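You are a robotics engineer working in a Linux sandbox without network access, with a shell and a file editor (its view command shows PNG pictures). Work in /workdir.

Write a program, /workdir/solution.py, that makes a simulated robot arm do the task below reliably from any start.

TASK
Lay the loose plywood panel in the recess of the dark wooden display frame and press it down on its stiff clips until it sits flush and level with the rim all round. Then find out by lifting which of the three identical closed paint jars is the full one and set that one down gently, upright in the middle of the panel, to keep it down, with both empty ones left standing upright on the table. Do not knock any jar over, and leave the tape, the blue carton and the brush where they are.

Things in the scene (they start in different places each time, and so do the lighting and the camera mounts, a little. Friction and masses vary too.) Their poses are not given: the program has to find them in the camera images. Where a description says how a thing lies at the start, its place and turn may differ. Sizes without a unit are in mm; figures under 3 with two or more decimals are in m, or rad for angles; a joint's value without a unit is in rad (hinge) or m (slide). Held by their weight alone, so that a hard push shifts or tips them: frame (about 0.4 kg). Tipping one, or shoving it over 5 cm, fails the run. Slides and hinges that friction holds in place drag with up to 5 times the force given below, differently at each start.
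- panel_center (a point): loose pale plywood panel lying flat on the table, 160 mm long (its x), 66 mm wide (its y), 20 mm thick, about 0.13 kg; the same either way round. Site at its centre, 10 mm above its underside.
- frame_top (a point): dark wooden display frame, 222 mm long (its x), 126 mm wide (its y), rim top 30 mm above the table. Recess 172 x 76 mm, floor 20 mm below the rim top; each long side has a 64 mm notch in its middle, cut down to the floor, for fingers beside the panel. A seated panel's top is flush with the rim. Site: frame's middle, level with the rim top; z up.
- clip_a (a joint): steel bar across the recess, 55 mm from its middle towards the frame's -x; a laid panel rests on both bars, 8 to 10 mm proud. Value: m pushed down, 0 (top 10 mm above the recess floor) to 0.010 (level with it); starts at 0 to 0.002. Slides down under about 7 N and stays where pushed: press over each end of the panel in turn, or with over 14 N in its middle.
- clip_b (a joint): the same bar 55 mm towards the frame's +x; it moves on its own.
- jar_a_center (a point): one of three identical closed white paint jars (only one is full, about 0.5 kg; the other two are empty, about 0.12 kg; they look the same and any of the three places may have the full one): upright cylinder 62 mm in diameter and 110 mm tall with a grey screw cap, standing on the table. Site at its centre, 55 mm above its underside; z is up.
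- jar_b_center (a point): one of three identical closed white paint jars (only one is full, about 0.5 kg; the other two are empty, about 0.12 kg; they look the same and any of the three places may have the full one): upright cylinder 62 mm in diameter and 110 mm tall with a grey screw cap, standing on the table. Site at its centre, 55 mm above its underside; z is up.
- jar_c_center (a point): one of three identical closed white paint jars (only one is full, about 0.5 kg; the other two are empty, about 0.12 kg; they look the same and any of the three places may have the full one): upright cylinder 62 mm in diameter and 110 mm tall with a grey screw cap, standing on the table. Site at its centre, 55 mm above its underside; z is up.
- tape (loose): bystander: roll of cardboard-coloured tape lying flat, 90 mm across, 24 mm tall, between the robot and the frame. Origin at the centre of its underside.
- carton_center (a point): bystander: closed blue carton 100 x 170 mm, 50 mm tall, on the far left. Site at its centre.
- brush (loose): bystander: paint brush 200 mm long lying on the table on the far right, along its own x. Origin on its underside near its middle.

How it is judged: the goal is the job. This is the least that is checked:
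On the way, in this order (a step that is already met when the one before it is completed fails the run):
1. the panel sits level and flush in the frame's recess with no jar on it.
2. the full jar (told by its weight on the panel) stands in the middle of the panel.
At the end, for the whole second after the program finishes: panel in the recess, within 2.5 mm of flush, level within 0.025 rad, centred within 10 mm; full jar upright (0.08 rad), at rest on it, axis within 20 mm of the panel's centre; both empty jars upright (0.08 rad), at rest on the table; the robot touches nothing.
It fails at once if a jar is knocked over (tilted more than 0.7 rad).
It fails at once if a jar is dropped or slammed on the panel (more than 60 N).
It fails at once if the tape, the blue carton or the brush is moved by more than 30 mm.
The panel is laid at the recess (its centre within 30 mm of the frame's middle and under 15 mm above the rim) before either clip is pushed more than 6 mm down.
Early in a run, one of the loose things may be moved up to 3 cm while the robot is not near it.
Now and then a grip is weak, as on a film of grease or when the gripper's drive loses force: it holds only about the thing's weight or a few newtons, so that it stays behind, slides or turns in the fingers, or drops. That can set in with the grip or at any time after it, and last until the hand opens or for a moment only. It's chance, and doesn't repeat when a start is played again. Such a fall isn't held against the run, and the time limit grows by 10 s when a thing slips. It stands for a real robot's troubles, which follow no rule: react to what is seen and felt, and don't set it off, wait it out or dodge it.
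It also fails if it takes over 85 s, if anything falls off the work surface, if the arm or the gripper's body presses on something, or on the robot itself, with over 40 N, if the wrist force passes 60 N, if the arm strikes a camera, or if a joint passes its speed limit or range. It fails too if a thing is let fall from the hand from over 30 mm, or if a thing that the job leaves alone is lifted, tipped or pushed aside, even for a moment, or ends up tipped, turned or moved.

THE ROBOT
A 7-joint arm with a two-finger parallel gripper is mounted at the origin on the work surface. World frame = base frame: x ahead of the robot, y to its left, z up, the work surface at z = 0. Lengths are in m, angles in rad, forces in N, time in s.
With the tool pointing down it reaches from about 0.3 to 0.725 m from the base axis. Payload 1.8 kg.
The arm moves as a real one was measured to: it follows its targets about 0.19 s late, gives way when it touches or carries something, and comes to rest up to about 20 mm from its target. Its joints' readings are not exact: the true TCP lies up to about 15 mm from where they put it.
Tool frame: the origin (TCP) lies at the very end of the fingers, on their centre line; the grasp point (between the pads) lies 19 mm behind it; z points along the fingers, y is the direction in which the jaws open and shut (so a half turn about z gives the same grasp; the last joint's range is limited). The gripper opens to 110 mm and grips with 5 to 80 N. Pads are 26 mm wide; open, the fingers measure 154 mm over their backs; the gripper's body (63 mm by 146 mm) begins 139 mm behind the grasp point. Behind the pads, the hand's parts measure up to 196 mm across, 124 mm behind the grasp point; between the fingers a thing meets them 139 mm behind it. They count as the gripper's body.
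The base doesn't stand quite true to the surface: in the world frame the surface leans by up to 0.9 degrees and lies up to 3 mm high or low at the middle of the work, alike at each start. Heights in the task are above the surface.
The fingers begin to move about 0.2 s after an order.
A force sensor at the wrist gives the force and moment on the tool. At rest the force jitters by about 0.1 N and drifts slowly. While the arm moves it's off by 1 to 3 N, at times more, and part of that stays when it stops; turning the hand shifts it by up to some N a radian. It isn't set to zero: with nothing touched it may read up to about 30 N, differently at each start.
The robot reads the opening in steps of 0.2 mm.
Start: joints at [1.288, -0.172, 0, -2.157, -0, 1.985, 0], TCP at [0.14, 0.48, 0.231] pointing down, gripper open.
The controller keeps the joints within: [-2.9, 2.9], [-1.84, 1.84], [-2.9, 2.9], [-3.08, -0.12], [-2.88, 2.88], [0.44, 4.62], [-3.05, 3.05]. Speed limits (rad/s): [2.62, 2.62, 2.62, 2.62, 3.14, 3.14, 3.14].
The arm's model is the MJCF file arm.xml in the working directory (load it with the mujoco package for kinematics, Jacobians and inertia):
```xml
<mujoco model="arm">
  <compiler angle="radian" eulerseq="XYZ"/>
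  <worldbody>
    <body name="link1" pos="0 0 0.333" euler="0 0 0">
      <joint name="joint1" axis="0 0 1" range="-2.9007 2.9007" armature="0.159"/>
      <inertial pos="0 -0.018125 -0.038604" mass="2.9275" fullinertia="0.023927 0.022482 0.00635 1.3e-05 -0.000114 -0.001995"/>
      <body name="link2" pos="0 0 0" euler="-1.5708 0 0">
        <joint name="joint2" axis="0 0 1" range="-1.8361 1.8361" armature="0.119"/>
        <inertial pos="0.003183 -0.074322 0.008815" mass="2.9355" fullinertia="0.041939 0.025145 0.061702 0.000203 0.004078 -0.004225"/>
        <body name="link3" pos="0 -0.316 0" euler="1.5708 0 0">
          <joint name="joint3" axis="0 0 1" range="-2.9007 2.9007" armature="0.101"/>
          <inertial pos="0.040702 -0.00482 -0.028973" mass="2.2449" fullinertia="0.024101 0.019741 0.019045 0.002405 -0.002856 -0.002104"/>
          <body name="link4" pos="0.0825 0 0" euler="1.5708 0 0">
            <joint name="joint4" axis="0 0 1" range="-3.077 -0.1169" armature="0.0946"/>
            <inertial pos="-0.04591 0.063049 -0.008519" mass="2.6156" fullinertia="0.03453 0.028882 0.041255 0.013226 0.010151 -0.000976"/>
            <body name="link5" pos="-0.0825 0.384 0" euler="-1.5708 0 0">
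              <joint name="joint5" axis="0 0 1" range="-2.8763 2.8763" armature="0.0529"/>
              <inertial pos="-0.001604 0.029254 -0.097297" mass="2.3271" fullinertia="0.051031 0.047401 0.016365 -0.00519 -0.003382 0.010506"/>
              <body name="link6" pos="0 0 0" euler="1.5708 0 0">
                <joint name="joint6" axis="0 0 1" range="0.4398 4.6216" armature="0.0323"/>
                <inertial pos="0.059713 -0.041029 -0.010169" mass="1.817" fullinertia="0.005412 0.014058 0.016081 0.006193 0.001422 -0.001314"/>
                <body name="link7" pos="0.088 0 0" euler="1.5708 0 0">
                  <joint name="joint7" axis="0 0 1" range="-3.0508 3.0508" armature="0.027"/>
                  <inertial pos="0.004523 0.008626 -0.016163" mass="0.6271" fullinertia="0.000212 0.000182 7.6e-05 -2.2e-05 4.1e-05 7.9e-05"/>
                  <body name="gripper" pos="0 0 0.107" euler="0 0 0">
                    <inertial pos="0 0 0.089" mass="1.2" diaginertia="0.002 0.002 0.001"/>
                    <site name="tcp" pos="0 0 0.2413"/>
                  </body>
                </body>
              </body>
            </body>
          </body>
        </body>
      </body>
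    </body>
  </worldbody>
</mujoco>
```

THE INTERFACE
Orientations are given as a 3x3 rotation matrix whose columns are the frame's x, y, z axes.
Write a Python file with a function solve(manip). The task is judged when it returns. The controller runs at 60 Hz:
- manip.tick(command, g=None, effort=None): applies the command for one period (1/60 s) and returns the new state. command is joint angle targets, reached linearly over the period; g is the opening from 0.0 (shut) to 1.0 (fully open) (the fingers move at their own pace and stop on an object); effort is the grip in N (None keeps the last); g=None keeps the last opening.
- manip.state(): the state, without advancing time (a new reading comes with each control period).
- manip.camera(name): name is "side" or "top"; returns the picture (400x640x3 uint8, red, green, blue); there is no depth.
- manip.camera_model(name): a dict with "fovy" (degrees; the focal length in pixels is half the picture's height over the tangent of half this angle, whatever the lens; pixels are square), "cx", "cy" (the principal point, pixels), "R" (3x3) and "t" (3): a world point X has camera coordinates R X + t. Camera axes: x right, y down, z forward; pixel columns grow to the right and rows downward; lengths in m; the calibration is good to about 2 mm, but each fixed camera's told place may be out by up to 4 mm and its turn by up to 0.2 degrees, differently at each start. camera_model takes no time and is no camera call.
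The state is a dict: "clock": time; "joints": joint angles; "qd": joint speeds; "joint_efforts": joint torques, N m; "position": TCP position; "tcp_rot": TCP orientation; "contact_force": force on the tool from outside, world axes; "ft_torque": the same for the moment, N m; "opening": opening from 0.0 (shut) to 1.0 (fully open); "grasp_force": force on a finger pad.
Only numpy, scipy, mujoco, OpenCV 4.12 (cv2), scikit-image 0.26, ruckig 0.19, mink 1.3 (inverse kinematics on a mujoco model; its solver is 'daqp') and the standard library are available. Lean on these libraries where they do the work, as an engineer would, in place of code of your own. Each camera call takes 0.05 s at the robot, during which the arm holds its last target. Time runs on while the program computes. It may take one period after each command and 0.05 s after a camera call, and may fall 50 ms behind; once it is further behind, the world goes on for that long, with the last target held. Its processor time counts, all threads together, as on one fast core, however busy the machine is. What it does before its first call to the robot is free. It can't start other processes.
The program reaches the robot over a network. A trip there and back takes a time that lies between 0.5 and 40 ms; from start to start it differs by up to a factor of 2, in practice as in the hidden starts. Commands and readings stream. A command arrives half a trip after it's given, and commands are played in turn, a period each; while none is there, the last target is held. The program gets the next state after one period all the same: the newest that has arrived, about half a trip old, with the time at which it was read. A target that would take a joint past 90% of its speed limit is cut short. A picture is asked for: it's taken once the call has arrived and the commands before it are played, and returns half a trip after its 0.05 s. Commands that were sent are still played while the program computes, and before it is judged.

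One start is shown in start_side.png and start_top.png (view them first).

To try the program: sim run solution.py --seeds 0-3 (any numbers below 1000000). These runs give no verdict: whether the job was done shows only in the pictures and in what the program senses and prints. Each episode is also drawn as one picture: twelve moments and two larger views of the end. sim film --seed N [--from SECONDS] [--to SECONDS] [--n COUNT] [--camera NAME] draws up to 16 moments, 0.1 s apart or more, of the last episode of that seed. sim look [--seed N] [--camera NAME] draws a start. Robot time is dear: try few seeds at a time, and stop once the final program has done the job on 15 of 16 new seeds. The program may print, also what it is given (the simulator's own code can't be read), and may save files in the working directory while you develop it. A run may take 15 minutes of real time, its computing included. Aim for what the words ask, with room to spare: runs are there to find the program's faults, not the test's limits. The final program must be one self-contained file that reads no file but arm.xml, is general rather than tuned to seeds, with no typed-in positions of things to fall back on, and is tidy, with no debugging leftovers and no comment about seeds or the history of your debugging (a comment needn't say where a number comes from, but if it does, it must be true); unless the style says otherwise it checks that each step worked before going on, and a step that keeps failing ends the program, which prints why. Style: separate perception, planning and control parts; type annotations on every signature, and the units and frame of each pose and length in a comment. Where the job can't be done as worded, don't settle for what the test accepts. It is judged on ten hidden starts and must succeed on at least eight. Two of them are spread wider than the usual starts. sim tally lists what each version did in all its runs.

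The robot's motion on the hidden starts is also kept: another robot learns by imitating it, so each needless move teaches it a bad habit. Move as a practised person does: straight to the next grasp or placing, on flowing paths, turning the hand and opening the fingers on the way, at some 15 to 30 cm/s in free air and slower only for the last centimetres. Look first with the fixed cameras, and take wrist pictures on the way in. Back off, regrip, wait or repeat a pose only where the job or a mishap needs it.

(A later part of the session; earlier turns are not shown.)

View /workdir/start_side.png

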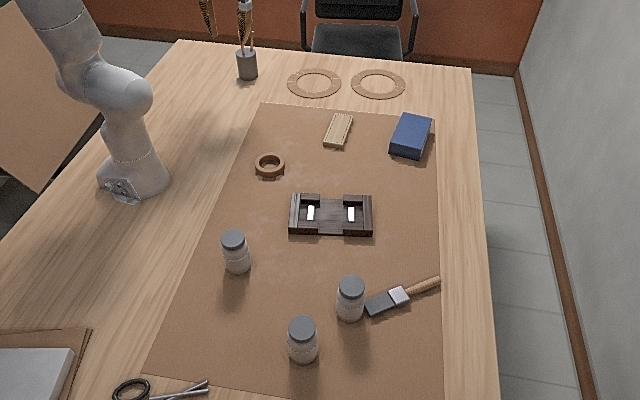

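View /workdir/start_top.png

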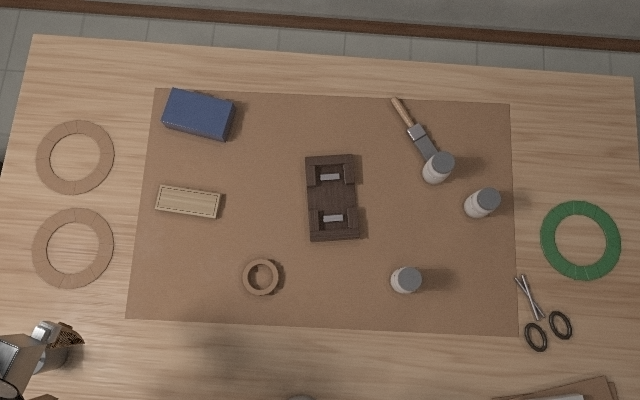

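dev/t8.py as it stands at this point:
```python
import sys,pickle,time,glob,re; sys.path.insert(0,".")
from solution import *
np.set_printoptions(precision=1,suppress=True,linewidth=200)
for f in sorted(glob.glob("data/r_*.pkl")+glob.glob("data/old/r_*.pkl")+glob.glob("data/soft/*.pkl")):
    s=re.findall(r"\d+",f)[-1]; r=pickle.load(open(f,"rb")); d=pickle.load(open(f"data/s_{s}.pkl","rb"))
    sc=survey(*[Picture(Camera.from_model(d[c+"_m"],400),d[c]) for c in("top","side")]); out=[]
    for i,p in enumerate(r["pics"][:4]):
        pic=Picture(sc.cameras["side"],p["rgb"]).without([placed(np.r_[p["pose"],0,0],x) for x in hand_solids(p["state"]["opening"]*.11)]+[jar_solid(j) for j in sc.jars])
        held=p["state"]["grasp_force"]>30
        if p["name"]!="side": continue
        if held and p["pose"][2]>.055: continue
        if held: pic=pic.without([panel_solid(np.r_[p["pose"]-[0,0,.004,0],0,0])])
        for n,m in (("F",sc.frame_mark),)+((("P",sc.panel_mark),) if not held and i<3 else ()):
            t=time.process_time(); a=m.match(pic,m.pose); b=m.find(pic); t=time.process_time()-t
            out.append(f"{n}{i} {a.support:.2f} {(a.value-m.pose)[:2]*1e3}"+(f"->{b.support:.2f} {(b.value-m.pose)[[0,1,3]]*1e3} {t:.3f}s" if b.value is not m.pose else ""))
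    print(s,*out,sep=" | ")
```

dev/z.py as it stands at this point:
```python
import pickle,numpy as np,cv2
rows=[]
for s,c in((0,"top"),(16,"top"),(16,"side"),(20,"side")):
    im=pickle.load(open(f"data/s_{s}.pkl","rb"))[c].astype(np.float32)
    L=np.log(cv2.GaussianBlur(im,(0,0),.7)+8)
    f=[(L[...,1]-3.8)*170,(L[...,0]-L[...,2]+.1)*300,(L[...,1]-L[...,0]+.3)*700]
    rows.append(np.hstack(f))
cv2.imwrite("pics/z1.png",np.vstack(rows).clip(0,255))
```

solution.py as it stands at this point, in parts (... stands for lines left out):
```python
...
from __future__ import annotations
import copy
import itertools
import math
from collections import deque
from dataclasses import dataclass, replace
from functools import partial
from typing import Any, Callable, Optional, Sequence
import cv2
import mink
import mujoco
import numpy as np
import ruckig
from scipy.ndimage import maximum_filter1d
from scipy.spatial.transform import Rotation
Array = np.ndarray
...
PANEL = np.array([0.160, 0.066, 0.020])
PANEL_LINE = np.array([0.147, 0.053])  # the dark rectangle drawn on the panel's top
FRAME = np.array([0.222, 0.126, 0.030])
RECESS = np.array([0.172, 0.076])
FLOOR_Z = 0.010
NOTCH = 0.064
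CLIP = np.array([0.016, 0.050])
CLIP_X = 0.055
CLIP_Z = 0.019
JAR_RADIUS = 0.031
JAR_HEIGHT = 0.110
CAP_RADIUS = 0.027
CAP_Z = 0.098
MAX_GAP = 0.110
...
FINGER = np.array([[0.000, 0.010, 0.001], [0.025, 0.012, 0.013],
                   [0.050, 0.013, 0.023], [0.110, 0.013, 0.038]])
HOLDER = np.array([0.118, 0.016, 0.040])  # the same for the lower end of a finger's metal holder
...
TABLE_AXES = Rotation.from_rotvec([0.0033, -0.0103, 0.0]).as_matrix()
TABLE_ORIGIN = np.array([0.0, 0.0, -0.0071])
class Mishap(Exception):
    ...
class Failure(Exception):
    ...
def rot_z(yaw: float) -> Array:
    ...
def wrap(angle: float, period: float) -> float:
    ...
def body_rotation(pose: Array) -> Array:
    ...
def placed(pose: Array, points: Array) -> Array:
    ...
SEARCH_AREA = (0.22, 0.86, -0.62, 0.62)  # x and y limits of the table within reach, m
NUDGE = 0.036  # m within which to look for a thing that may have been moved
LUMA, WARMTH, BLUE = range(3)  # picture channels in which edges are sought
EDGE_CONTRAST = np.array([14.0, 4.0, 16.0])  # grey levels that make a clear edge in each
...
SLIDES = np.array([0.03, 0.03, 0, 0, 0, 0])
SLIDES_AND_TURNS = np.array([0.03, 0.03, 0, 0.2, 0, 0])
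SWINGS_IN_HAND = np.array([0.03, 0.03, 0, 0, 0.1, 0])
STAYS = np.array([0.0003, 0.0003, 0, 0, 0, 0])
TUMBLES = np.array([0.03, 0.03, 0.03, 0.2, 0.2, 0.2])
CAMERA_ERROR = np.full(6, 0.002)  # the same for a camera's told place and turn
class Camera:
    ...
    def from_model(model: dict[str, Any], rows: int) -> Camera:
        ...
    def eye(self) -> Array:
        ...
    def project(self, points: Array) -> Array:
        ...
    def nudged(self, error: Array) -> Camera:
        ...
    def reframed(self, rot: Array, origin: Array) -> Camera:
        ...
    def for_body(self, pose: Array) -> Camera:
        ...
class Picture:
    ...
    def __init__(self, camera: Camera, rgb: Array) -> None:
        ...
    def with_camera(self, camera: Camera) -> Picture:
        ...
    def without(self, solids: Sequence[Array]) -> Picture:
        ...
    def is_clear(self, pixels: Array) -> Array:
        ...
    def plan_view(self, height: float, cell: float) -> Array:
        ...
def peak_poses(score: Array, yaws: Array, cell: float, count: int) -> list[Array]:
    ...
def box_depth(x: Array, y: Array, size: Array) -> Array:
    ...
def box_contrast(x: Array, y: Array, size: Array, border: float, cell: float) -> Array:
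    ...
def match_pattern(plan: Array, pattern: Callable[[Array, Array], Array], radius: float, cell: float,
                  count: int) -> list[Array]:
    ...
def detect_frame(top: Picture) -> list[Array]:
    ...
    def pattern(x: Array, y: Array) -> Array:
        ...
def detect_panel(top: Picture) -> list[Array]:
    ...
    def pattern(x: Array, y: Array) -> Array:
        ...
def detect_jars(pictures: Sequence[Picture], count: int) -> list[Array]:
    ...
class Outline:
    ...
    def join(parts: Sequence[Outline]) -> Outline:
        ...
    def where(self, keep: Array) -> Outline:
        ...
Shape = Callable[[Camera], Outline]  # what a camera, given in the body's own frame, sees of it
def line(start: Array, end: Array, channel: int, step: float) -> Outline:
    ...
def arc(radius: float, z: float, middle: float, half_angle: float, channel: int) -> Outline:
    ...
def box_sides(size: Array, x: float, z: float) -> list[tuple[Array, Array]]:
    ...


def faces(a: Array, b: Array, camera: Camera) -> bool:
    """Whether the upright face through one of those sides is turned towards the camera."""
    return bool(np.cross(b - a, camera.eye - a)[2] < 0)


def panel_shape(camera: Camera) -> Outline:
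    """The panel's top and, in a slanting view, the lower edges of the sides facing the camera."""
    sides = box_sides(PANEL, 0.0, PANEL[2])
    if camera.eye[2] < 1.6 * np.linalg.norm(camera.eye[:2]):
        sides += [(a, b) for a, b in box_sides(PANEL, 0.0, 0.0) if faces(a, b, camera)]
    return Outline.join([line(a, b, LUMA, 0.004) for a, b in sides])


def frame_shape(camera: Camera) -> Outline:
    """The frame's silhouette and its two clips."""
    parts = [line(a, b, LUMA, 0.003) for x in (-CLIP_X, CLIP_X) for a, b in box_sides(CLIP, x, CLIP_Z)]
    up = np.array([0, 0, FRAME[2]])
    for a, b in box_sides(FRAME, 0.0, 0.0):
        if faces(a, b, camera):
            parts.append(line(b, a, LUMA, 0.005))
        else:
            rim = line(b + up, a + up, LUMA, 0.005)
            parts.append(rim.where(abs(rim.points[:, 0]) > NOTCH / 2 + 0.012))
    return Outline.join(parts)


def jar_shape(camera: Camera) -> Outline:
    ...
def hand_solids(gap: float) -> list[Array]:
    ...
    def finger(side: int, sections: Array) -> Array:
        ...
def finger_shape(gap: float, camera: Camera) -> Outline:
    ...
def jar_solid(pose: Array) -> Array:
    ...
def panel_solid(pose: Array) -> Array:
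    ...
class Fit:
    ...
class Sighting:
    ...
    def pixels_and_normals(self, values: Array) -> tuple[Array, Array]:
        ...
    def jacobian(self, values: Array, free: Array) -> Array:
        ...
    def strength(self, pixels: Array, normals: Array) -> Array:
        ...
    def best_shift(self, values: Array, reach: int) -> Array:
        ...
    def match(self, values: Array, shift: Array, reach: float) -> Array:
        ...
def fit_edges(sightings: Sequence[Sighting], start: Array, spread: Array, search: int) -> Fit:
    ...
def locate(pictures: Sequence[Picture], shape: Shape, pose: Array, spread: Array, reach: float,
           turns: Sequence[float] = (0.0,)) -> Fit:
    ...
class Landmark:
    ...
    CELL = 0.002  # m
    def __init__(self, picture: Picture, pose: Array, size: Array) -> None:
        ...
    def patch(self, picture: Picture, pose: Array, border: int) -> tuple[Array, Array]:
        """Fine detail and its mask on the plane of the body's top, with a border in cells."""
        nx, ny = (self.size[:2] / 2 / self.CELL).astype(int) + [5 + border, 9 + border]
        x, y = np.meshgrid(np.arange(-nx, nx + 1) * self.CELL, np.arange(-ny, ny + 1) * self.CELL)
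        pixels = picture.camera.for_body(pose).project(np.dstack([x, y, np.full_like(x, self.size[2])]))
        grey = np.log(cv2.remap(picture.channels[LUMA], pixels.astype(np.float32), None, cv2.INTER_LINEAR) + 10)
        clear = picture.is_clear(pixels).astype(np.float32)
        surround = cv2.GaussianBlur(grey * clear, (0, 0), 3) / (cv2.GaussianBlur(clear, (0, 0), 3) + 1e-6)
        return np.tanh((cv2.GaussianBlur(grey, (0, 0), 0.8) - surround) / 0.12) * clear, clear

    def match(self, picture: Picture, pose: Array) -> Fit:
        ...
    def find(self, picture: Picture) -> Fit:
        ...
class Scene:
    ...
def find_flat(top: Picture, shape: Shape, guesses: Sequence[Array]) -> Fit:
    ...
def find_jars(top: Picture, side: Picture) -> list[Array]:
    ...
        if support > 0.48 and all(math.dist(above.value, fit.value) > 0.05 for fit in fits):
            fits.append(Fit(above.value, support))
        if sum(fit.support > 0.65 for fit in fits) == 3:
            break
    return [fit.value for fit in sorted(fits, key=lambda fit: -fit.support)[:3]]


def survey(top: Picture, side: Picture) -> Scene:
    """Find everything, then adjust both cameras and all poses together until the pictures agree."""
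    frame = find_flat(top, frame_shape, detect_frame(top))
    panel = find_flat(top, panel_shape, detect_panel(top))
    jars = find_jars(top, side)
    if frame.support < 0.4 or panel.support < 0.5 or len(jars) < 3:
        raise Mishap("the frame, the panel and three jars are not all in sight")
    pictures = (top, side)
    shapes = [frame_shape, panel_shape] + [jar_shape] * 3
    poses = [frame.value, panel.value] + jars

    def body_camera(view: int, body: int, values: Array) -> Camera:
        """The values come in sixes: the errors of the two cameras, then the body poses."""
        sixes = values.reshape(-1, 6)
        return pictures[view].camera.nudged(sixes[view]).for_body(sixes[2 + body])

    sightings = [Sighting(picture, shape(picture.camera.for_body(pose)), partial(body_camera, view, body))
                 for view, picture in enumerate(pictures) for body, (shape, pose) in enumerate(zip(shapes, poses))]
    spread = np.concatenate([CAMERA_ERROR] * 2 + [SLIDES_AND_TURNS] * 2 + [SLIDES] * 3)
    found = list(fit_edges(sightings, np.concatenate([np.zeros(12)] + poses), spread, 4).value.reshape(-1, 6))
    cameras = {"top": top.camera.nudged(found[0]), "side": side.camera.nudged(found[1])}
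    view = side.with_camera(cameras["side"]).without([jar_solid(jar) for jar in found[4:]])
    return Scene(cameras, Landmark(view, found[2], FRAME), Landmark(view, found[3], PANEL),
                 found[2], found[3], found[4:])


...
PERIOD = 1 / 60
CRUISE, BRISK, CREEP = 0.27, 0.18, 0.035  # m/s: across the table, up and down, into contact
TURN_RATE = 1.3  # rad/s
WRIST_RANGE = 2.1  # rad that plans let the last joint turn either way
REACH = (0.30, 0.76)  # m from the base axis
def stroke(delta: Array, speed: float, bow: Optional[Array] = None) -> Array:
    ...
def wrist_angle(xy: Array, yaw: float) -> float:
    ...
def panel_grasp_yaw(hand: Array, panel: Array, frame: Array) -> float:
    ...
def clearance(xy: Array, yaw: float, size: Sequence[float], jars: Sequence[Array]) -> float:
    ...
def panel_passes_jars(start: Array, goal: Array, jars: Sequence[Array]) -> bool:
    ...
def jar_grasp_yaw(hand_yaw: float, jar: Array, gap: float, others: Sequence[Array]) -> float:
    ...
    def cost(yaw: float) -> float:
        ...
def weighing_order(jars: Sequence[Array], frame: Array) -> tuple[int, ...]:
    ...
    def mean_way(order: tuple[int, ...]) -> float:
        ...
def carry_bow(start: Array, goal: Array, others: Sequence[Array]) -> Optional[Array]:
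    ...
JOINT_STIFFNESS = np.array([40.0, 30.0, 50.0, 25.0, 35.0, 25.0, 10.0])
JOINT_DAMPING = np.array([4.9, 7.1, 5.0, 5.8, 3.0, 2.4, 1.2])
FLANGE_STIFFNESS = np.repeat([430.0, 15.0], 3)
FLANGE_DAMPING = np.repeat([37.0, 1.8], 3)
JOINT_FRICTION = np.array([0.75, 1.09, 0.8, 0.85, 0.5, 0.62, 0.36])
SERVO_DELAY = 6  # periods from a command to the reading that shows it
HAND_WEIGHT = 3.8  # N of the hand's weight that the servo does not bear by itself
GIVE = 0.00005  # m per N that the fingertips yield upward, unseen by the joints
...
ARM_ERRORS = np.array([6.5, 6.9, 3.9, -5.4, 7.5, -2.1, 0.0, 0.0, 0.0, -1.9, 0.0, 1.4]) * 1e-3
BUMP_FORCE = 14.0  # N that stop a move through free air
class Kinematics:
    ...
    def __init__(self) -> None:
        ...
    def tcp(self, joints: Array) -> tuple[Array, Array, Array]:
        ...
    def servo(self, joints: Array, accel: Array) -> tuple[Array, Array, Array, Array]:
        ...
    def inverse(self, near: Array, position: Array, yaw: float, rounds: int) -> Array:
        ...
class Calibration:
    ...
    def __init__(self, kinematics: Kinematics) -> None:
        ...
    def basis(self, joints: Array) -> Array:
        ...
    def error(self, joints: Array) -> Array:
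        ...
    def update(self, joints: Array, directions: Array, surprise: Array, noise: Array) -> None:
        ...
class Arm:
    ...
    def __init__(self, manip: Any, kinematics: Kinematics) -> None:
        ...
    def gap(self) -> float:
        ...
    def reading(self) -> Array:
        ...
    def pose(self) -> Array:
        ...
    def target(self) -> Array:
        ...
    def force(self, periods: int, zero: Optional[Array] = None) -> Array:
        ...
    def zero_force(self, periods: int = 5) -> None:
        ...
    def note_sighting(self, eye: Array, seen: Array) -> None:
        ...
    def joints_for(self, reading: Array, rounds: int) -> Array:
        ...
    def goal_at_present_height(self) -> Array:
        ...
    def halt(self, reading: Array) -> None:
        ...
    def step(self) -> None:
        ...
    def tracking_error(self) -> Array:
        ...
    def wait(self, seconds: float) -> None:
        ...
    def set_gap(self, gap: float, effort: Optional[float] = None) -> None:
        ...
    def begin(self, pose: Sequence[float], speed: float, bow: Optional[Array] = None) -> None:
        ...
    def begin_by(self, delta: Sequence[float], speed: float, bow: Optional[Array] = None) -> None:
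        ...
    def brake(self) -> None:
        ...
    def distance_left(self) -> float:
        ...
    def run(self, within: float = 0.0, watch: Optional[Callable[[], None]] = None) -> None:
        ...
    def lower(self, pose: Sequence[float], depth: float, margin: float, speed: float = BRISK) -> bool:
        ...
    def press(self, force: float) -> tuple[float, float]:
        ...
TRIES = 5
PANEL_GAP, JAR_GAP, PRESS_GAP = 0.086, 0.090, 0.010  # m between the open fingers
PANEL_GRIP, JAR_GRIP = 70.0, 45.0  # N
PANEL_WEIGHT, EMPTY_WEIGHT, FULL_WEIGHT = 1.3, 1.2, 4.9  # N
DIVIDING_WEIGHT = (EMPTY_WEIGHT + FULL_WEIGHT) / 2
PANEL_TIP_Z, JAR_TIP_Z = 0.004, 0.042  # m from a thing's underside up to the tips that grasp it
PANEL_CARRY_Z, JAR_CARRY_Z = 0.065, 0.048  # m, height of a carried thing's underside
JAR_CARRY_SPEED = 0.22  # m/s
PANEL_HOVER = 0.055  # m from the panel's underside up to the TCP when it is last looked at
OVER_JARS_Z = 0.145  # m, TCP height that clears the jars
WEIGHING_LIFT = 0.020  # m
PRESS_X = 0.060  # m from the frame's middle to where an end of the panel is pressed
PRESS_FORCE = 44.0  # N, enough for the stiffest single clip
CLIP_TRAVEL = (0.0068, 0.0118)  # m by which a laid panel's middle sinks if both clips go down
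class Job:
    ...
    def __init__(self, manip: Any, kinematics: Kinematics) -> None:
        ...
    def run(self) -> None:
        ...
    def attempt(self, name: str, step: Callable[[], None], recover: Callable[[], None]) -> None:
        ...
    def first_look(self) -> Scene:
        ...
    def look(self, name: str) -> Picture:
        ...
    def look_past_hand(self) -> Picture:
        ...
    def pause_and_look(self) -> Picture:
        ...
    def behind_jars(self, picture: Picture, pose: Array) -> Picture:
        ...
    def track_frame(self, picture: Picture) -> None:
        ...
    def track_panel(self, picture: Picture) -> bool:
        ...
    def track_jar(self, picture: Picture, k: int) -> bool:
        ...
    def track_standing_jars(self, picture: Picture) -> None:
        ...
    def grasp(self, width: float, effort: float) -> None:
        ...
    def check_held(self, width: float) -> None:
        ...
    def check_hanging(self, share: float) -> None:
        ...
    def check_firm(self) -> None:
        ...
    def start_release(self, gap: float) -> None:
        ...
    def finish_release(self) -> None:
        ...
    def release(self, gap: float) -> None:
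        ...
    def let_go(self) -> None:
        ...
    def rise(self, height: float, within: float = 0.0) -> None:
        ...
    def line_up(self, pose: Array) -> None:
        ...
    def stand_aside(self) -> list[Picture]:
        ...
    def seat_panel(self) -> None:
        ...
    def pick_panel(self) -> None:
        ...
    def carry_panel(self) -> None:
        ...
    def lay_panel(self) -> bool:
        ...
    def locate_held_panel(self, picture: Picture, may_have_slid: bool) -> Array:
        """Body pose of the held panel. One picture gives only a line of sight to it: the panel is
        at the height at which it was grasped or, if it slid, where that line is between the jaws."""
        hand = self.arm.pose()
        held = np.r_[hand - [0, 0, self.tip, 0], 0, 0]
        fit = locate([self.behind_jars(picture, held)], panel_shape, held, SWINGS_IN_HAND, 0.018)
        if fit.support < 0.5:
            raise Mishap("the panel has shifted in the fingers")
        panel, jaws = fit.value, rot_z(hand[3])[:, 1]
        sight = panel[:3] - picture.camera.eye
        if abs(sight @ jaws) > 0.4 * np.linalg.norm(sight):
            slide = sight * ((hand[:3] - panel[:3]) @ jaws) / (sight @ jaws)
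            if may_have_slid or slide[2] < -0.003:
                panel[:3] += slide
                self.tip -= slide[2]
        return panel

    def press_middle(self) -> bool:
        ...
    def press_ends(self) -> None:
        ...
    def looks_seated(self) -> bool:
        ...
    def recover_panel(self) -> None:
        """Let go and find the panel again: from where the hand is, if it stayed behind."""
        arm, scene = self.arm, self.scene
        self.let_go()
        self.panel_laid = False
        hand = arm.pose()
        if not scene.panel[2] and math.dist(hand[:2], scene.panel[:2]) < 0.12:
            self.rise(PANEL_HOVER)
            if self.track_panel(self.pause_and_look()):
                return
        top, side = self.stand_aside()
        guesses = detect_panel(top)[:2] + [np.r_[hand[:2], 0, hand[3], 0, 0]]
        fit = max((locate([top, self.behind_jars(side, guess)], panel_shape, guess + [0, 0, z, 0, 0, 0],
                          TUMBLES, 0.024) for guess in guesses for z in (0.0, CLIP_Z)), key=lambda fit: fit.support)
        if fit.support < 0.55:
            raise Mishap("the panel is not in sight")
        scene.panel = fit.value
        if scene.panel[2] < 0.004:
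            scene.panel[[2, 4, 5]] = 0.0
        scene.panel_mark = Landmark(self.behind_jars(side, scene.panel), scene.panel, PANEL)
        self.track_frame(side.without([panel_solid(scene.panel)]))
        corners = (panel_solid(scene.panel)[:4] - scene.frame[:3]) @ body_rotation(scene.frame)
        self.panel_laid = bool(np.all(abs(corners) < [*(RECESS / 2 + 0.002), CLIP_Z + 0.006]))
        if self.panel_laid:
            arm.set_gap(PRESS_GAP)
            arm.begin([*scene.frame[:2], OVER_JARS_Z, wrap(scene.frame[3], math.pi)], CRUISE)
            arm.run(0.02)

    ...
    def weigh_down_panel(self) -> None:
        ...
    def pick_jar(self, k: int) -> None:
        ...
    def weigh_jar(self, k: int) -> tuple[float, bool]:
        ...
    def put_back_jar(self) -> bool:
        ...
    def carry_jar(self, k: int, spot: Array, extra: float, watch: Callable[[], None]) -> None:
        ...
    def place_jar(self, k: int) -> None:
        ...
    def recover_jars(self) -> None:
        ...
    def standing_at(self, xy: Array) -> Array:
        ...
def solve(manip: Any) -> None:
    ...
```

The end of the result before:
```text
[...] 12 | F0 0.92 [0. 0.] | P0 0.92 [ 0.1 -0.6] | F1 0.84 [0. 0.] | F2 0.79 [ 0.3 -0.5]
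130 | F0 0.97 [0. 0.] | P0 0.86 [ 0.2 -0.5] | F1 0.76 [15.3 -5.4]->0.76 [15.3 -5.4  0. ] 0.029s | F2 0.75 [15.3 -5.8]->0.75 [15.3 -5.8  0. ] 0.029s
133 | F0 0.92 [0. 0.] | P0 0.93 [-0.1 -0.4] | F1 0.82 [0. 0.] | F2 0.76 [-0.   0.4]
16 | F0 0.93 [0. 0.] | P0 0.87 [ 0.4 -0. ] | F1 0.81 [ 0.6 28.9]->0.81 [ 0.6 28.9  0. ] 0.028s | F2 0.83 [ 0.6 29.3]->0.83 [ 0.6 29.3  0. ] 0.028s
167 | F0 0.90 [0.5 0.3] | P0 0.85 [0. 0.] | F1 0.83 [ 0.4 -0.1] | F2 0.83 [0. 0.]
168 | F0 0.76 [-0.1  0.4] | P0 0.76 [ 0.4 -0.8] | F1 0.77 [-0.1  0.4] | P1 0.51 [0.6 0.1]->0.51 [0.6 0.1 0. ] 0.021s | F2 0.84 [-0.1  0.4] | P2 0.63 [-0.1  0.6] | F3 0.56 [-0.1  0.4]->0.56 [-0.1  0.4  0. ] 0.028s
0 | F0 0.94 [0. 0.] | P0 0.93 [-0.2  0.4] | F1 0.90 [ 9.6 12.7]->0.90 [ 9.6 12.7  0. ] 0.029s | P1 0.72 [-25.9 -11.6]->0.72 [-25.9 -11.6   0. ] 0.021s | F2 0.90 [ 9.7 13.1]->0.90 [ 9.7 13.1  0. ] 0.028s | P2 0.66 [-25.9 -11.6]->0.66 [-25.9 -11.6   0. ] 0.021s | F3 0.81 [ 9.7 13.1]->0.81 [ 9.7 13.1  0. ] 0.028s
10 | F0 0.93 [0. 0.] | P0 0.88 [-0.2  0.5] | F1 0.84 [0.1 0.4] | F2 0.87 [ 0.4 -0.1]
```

```bash
cd /workdir; python - <<'E'
s=open("solution.py").read()
def rep(a,b):
    global s
    assert s.count(a)==1,(s.count(a),a); s=s.replace(a,b)
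def cut(a,b,new):
    global s
    i=s.index(a); j=s.index(b,i); s=s[:i]+new+s[j:]
cut("def panel_shape","def frame_shape",'''def panel_shape(_: Camera) -> Outline:
    return Outline.join([line(a, b, LUMA, 0.004) for a, b in box_sides(PANEL, 0.0, PANEL[2])])


def raised_panel_shape(camera: Camera) -> Outline:
    """Over the dark frame, a slanting view also shows the lower edges of the nearer sides."""
    slanting = camera.eye[2] < 2 * np.linalg.norm(camera.eye[:2])
    lower = [line(a, b, LUMA, 0.004) for a, b in box_sides(PANEL, 0.0, 0.0) if slanting and faces(a, b, camera)]
    return Outline.join([panel_shape(camera)] + lower)


''')
rep("panel_shape, held","raised_panel_shape, held")
rep("""                 for view, picture in enumerate(pictures) for body, (shape, pose) in enumerate(zip(shapes, poses))]
""","""                 for view, picture in enumerate(pictures) for body, (shape, pose) in enumerate(zip(shapes, poses))
                 if picture is top or shape is not panel_shape]
""")
rep('''def survey(''','''def find_dropped_panel(top: Picture, side: Picture, frame: Array, guesses: Sequence[Array]) -> Fit:
    """Full body pose of a panel that may have come to lie on something."""
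    fits = []
    for guess in guesses:
        on_frame = math.dist(guess[:2], frame[:2]) < FRAME[1]
        start = guess + [0, 0, CLIP_Z if on_frame else 0.0, 0, 0, 0]
        fits.append(locate([top, side], raised_panel_shape if on_frame else panel_shape, start, TUMBLES, 0.024))
    best = max(fits, key=lambda fit: fit.support)
    if best.value[2] > 0.005:
        return best
    return locate([top], panel_shape, best.value * [1, 1, 0, 1, 0, 0], SLIDES_AND_TURNS, 0.012)


def survey(''')
cut("        guesses = detect_panel(top)[:2]","        scene.panel_mark = Landmark(self",'''        side = side.without([jar_solid(jar) for jar in scene.jars])
        guesses = detect_panel(top)[:3] + [np.r_[hand[:2], 0, hand[3], 0, 0]]
        fit = find_dropped_panel(top, side, scene.frame, guesses)
        if fit.support < 0.6:
            raise Mishap("the panel is not in sight")
        scene.panel = fit.value
''')
rep("Landmark(self.behind_jars(side, scene.panel), scene.panel, PANEL)","Landmark(side, scene.panel, PANEL)")
rep("cv2.GaussianBlur(grey, (0, 0), 0.8)","cv2.GaussianBlur(grey, (0, 0), 1.3)")
rep("cv2.GaussianBlur(grey * clear, (0, 0), 3) / (cv2.GaussianBlur(clear, (0, 0), 3)","cv2.GaussianBlur(grey * clear, (0, 0), 4) / (cv2.GaussianBlur(clear, (0, 0), 4)")
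open("solution.py","w").write(s)
E
python dev/t8.py | sed 's/ 0.0[0-9]*s//g' | cut -c1-200
cat > dev/t9.py <<'E'
import sys,pickle; sys.path.insert(0,".")
from solution import *
T=[];F=[]
for s in list(range(24))+list(range(100,130)):
    d=pickle.load(open(f"data/s_{s}.pkl","rb")); sc=survey(*[Picture(Camera.from_model(d[c+"_m"],400),d[c]) for c in("top","side")])
    pic=Picture(sc.cameras["side"],d["side"]); F.append(max(sc.panel_mark.match(pic,sc.panel+o).support for o in([.0,-.13,0,0,0,0],[-.13,0,0,0,0,0],[0,0,0,.8,0,0])))
for s in (12,135,133):
    d=pickle.load(open(f"data/s_{s}.pkl","rb")); sc=survey(*[Picture(Camera.from_model(d[c+"_m"],400),d[c]) for c in("top","side")]); col=[]
    for c in("top","side"):
        cam=sc.cameras[c]; o=cam.project(sc.frame[:3]).astype(int)-53; k=6
        im=cv2.resize(d[c][o[1]:o[1]+107,o[0]:o[0]+107],None,fx=k,fy=k,interpolation=cv2.INTER_CUBIC); b=cam.for_body(sc.frame)
        for u in b.project(frame_shape(b).points): cv2.circle(im,((u-o+.5)*k-.5).round().astype(int),1,(0,255,255),-1)
        col.append(im)
    T.append(np.vstack(col))
cv2.imwrite("pics/z1.png",np.hstack(T)[...,::-1]); print(np.sort(F).round(2))
E
python dev/t9.py
```

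View /workdir/pics/z1.png

```text
11 | F0 0.95 [0.1 0.4] | P0 0.59 [  5.6 -22. ]->0.59 [  5.6 -22.    0. ] | F1 0.87 [-0.2  0.5] | F2 0.77 [-0.5  1. ]
4 | F0 0.93 [0. 0.] | P0 0.86 [ 0.6 -0.7] | F1 0.82 [0.5 0.8] | F2 0.69 [-0.8 -0.3]
5 | F0 0.89 [-0.1 -0.4] | P0 0.90 [-0.2 -0.5] | F1 0.83 [ 0.4 -0.1] | F2 0.78 [ 0.3 -0.5]
6 | F0 0.95 [-0.4 -0.1] | P0 0.91 [-0.1 -0.9] | F1 0.73 [-0.4 -0.1] | F2 0.69 [ 0.9 -0.2]
7 | F0 0.93 [0. 0.] | P0 0.72 [-0.1 -1.1] | F1 0.77 [ 0.4 -0.1] | F2 0.74 [ 1. -1.]
8 | F0 0.93 [ 0.1 -0.4] | P0 0.73 [17.2  0.7]->0.73 [17.2  0.7  0. ] | F1 0.74 [-0.5  0.3] | F2 0.73 [0.7 0.6]
9 | F0 0.87 [-12.8  19.5]->0.87 [-12.8  19.5   0. ] | P0 0.82 [ 0.6 -0. ] | F1 0.82 [-13.2  19.4]->0.82 [-13.2  19.4   0. ] | F2 0.80 [-12.7  19.1]->0.80 [-12.7  19.1   0. ]
105 | F0 0.92 [-0.   0.4] | P0 0.79 [ 0.4 -0.8] | F1 0.66 [0.8 0.4] | F2 0.67 [-0.8 -0.4]
108 | F0 0.96 [0. 0.] | P0 0.93 [ 0.3 -0.5] | F1 0.80 [-22.1 -11.5]->0.80 [-22.1 -11.5   0. ] | F2 0.74 [-21.3 -11.8]->0.74 [-21.3 -11.8   0. ]
12 | F0 0.94 [ 0.4 -0.1] | P0 0.91 [-0.1 -0.9] | F1 0.84 [0.1 0.4] | F2 0.77 [ 0.4 -0.1]
130 | F0 0.98 [0. 0.] | P0 0.86 [ 0.2 -0.5] | F1 0.81 [15.3 -5.8]->0.81 [15.3 -5.8  0. ] | F2 0.75 [14.8 -6.1]->0.75 [14.8 -6.1  0. ]
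133 | F0 0.93 [0. 0.] | P0 0.91 [-0.3 -0.8] | F1 0.81 [-0.   0.4] | F2 0.75 [-0.4  0.4]
16 | F0 0.96 [ 0.4 -0. ] | P0 0.86 [-0.  -0.4] | F1 0.83 [ 1.3 28.4]->0.83 [ 1.3 28.4  0. ] | F2 0.84 [ 1.4 28.8]->0.84 [ 1.4 28.8  0. ]
167 | F0 0.94 [0.5 0.3] | P0 0.83 [0. 0.] | F1 0.84 [0.5 0.3] | F2 0.85 [0. 0.]
168 | F0 0.82 [-0.5  0.3] | P0 0.74 [ 0.2 -1.1] | F1 0.83 [-0.6  0.7] | P1 0.57 [ 0.7 -1. ]->0.57 [ 0.7 -1.   0. ] | F2 0.88 [-0.6  0.7] | P2 0.68 [ 0.4 -0.8] | F3 0.63 [-0.1  0.4]
0 | F0 0.96 [ 0.4 -0.1] | P0 0.91 [-0.2  0.4] | F1 0.94 [ 9.6 12.7]->0.94 [ 9.6 12.7  0. ] | P1 0.71 [-25.9 -11.6]->0.71 [-25.9 -11.6   0. ] | F2 0.94 [ 9.6 12.7]->0.94 [ 9.6 12.7  0. ] | P2 0.65 [-25
10 | F0 0.95 [0. 0.] | P0 0.91 [-0.1  0.9] | F1 0.84 [0.6 0.7] | F2 0.84 [ 0.8 -0.2]
[0.14 0.18 0.18 0.19 0.2  0.2  0.21 0.21 0.22 0.22 0.22 0.23 0.23 0.24
 0.24 0.25 0.25 0.25 0.25 0.25 0.25 0.26 0.26 0.26 0.27 0.27 0.27 0.28
 0.28 0.28 0.29 0.3  0.31 0.32 0.32 0.33 0.33 0.33 0.35 0.35 0.35 0.36
 0.37 0.38 0.39 0.39 0.39 0.43 0.44 0.44 0.47 0.47 0.49 0.52]
```

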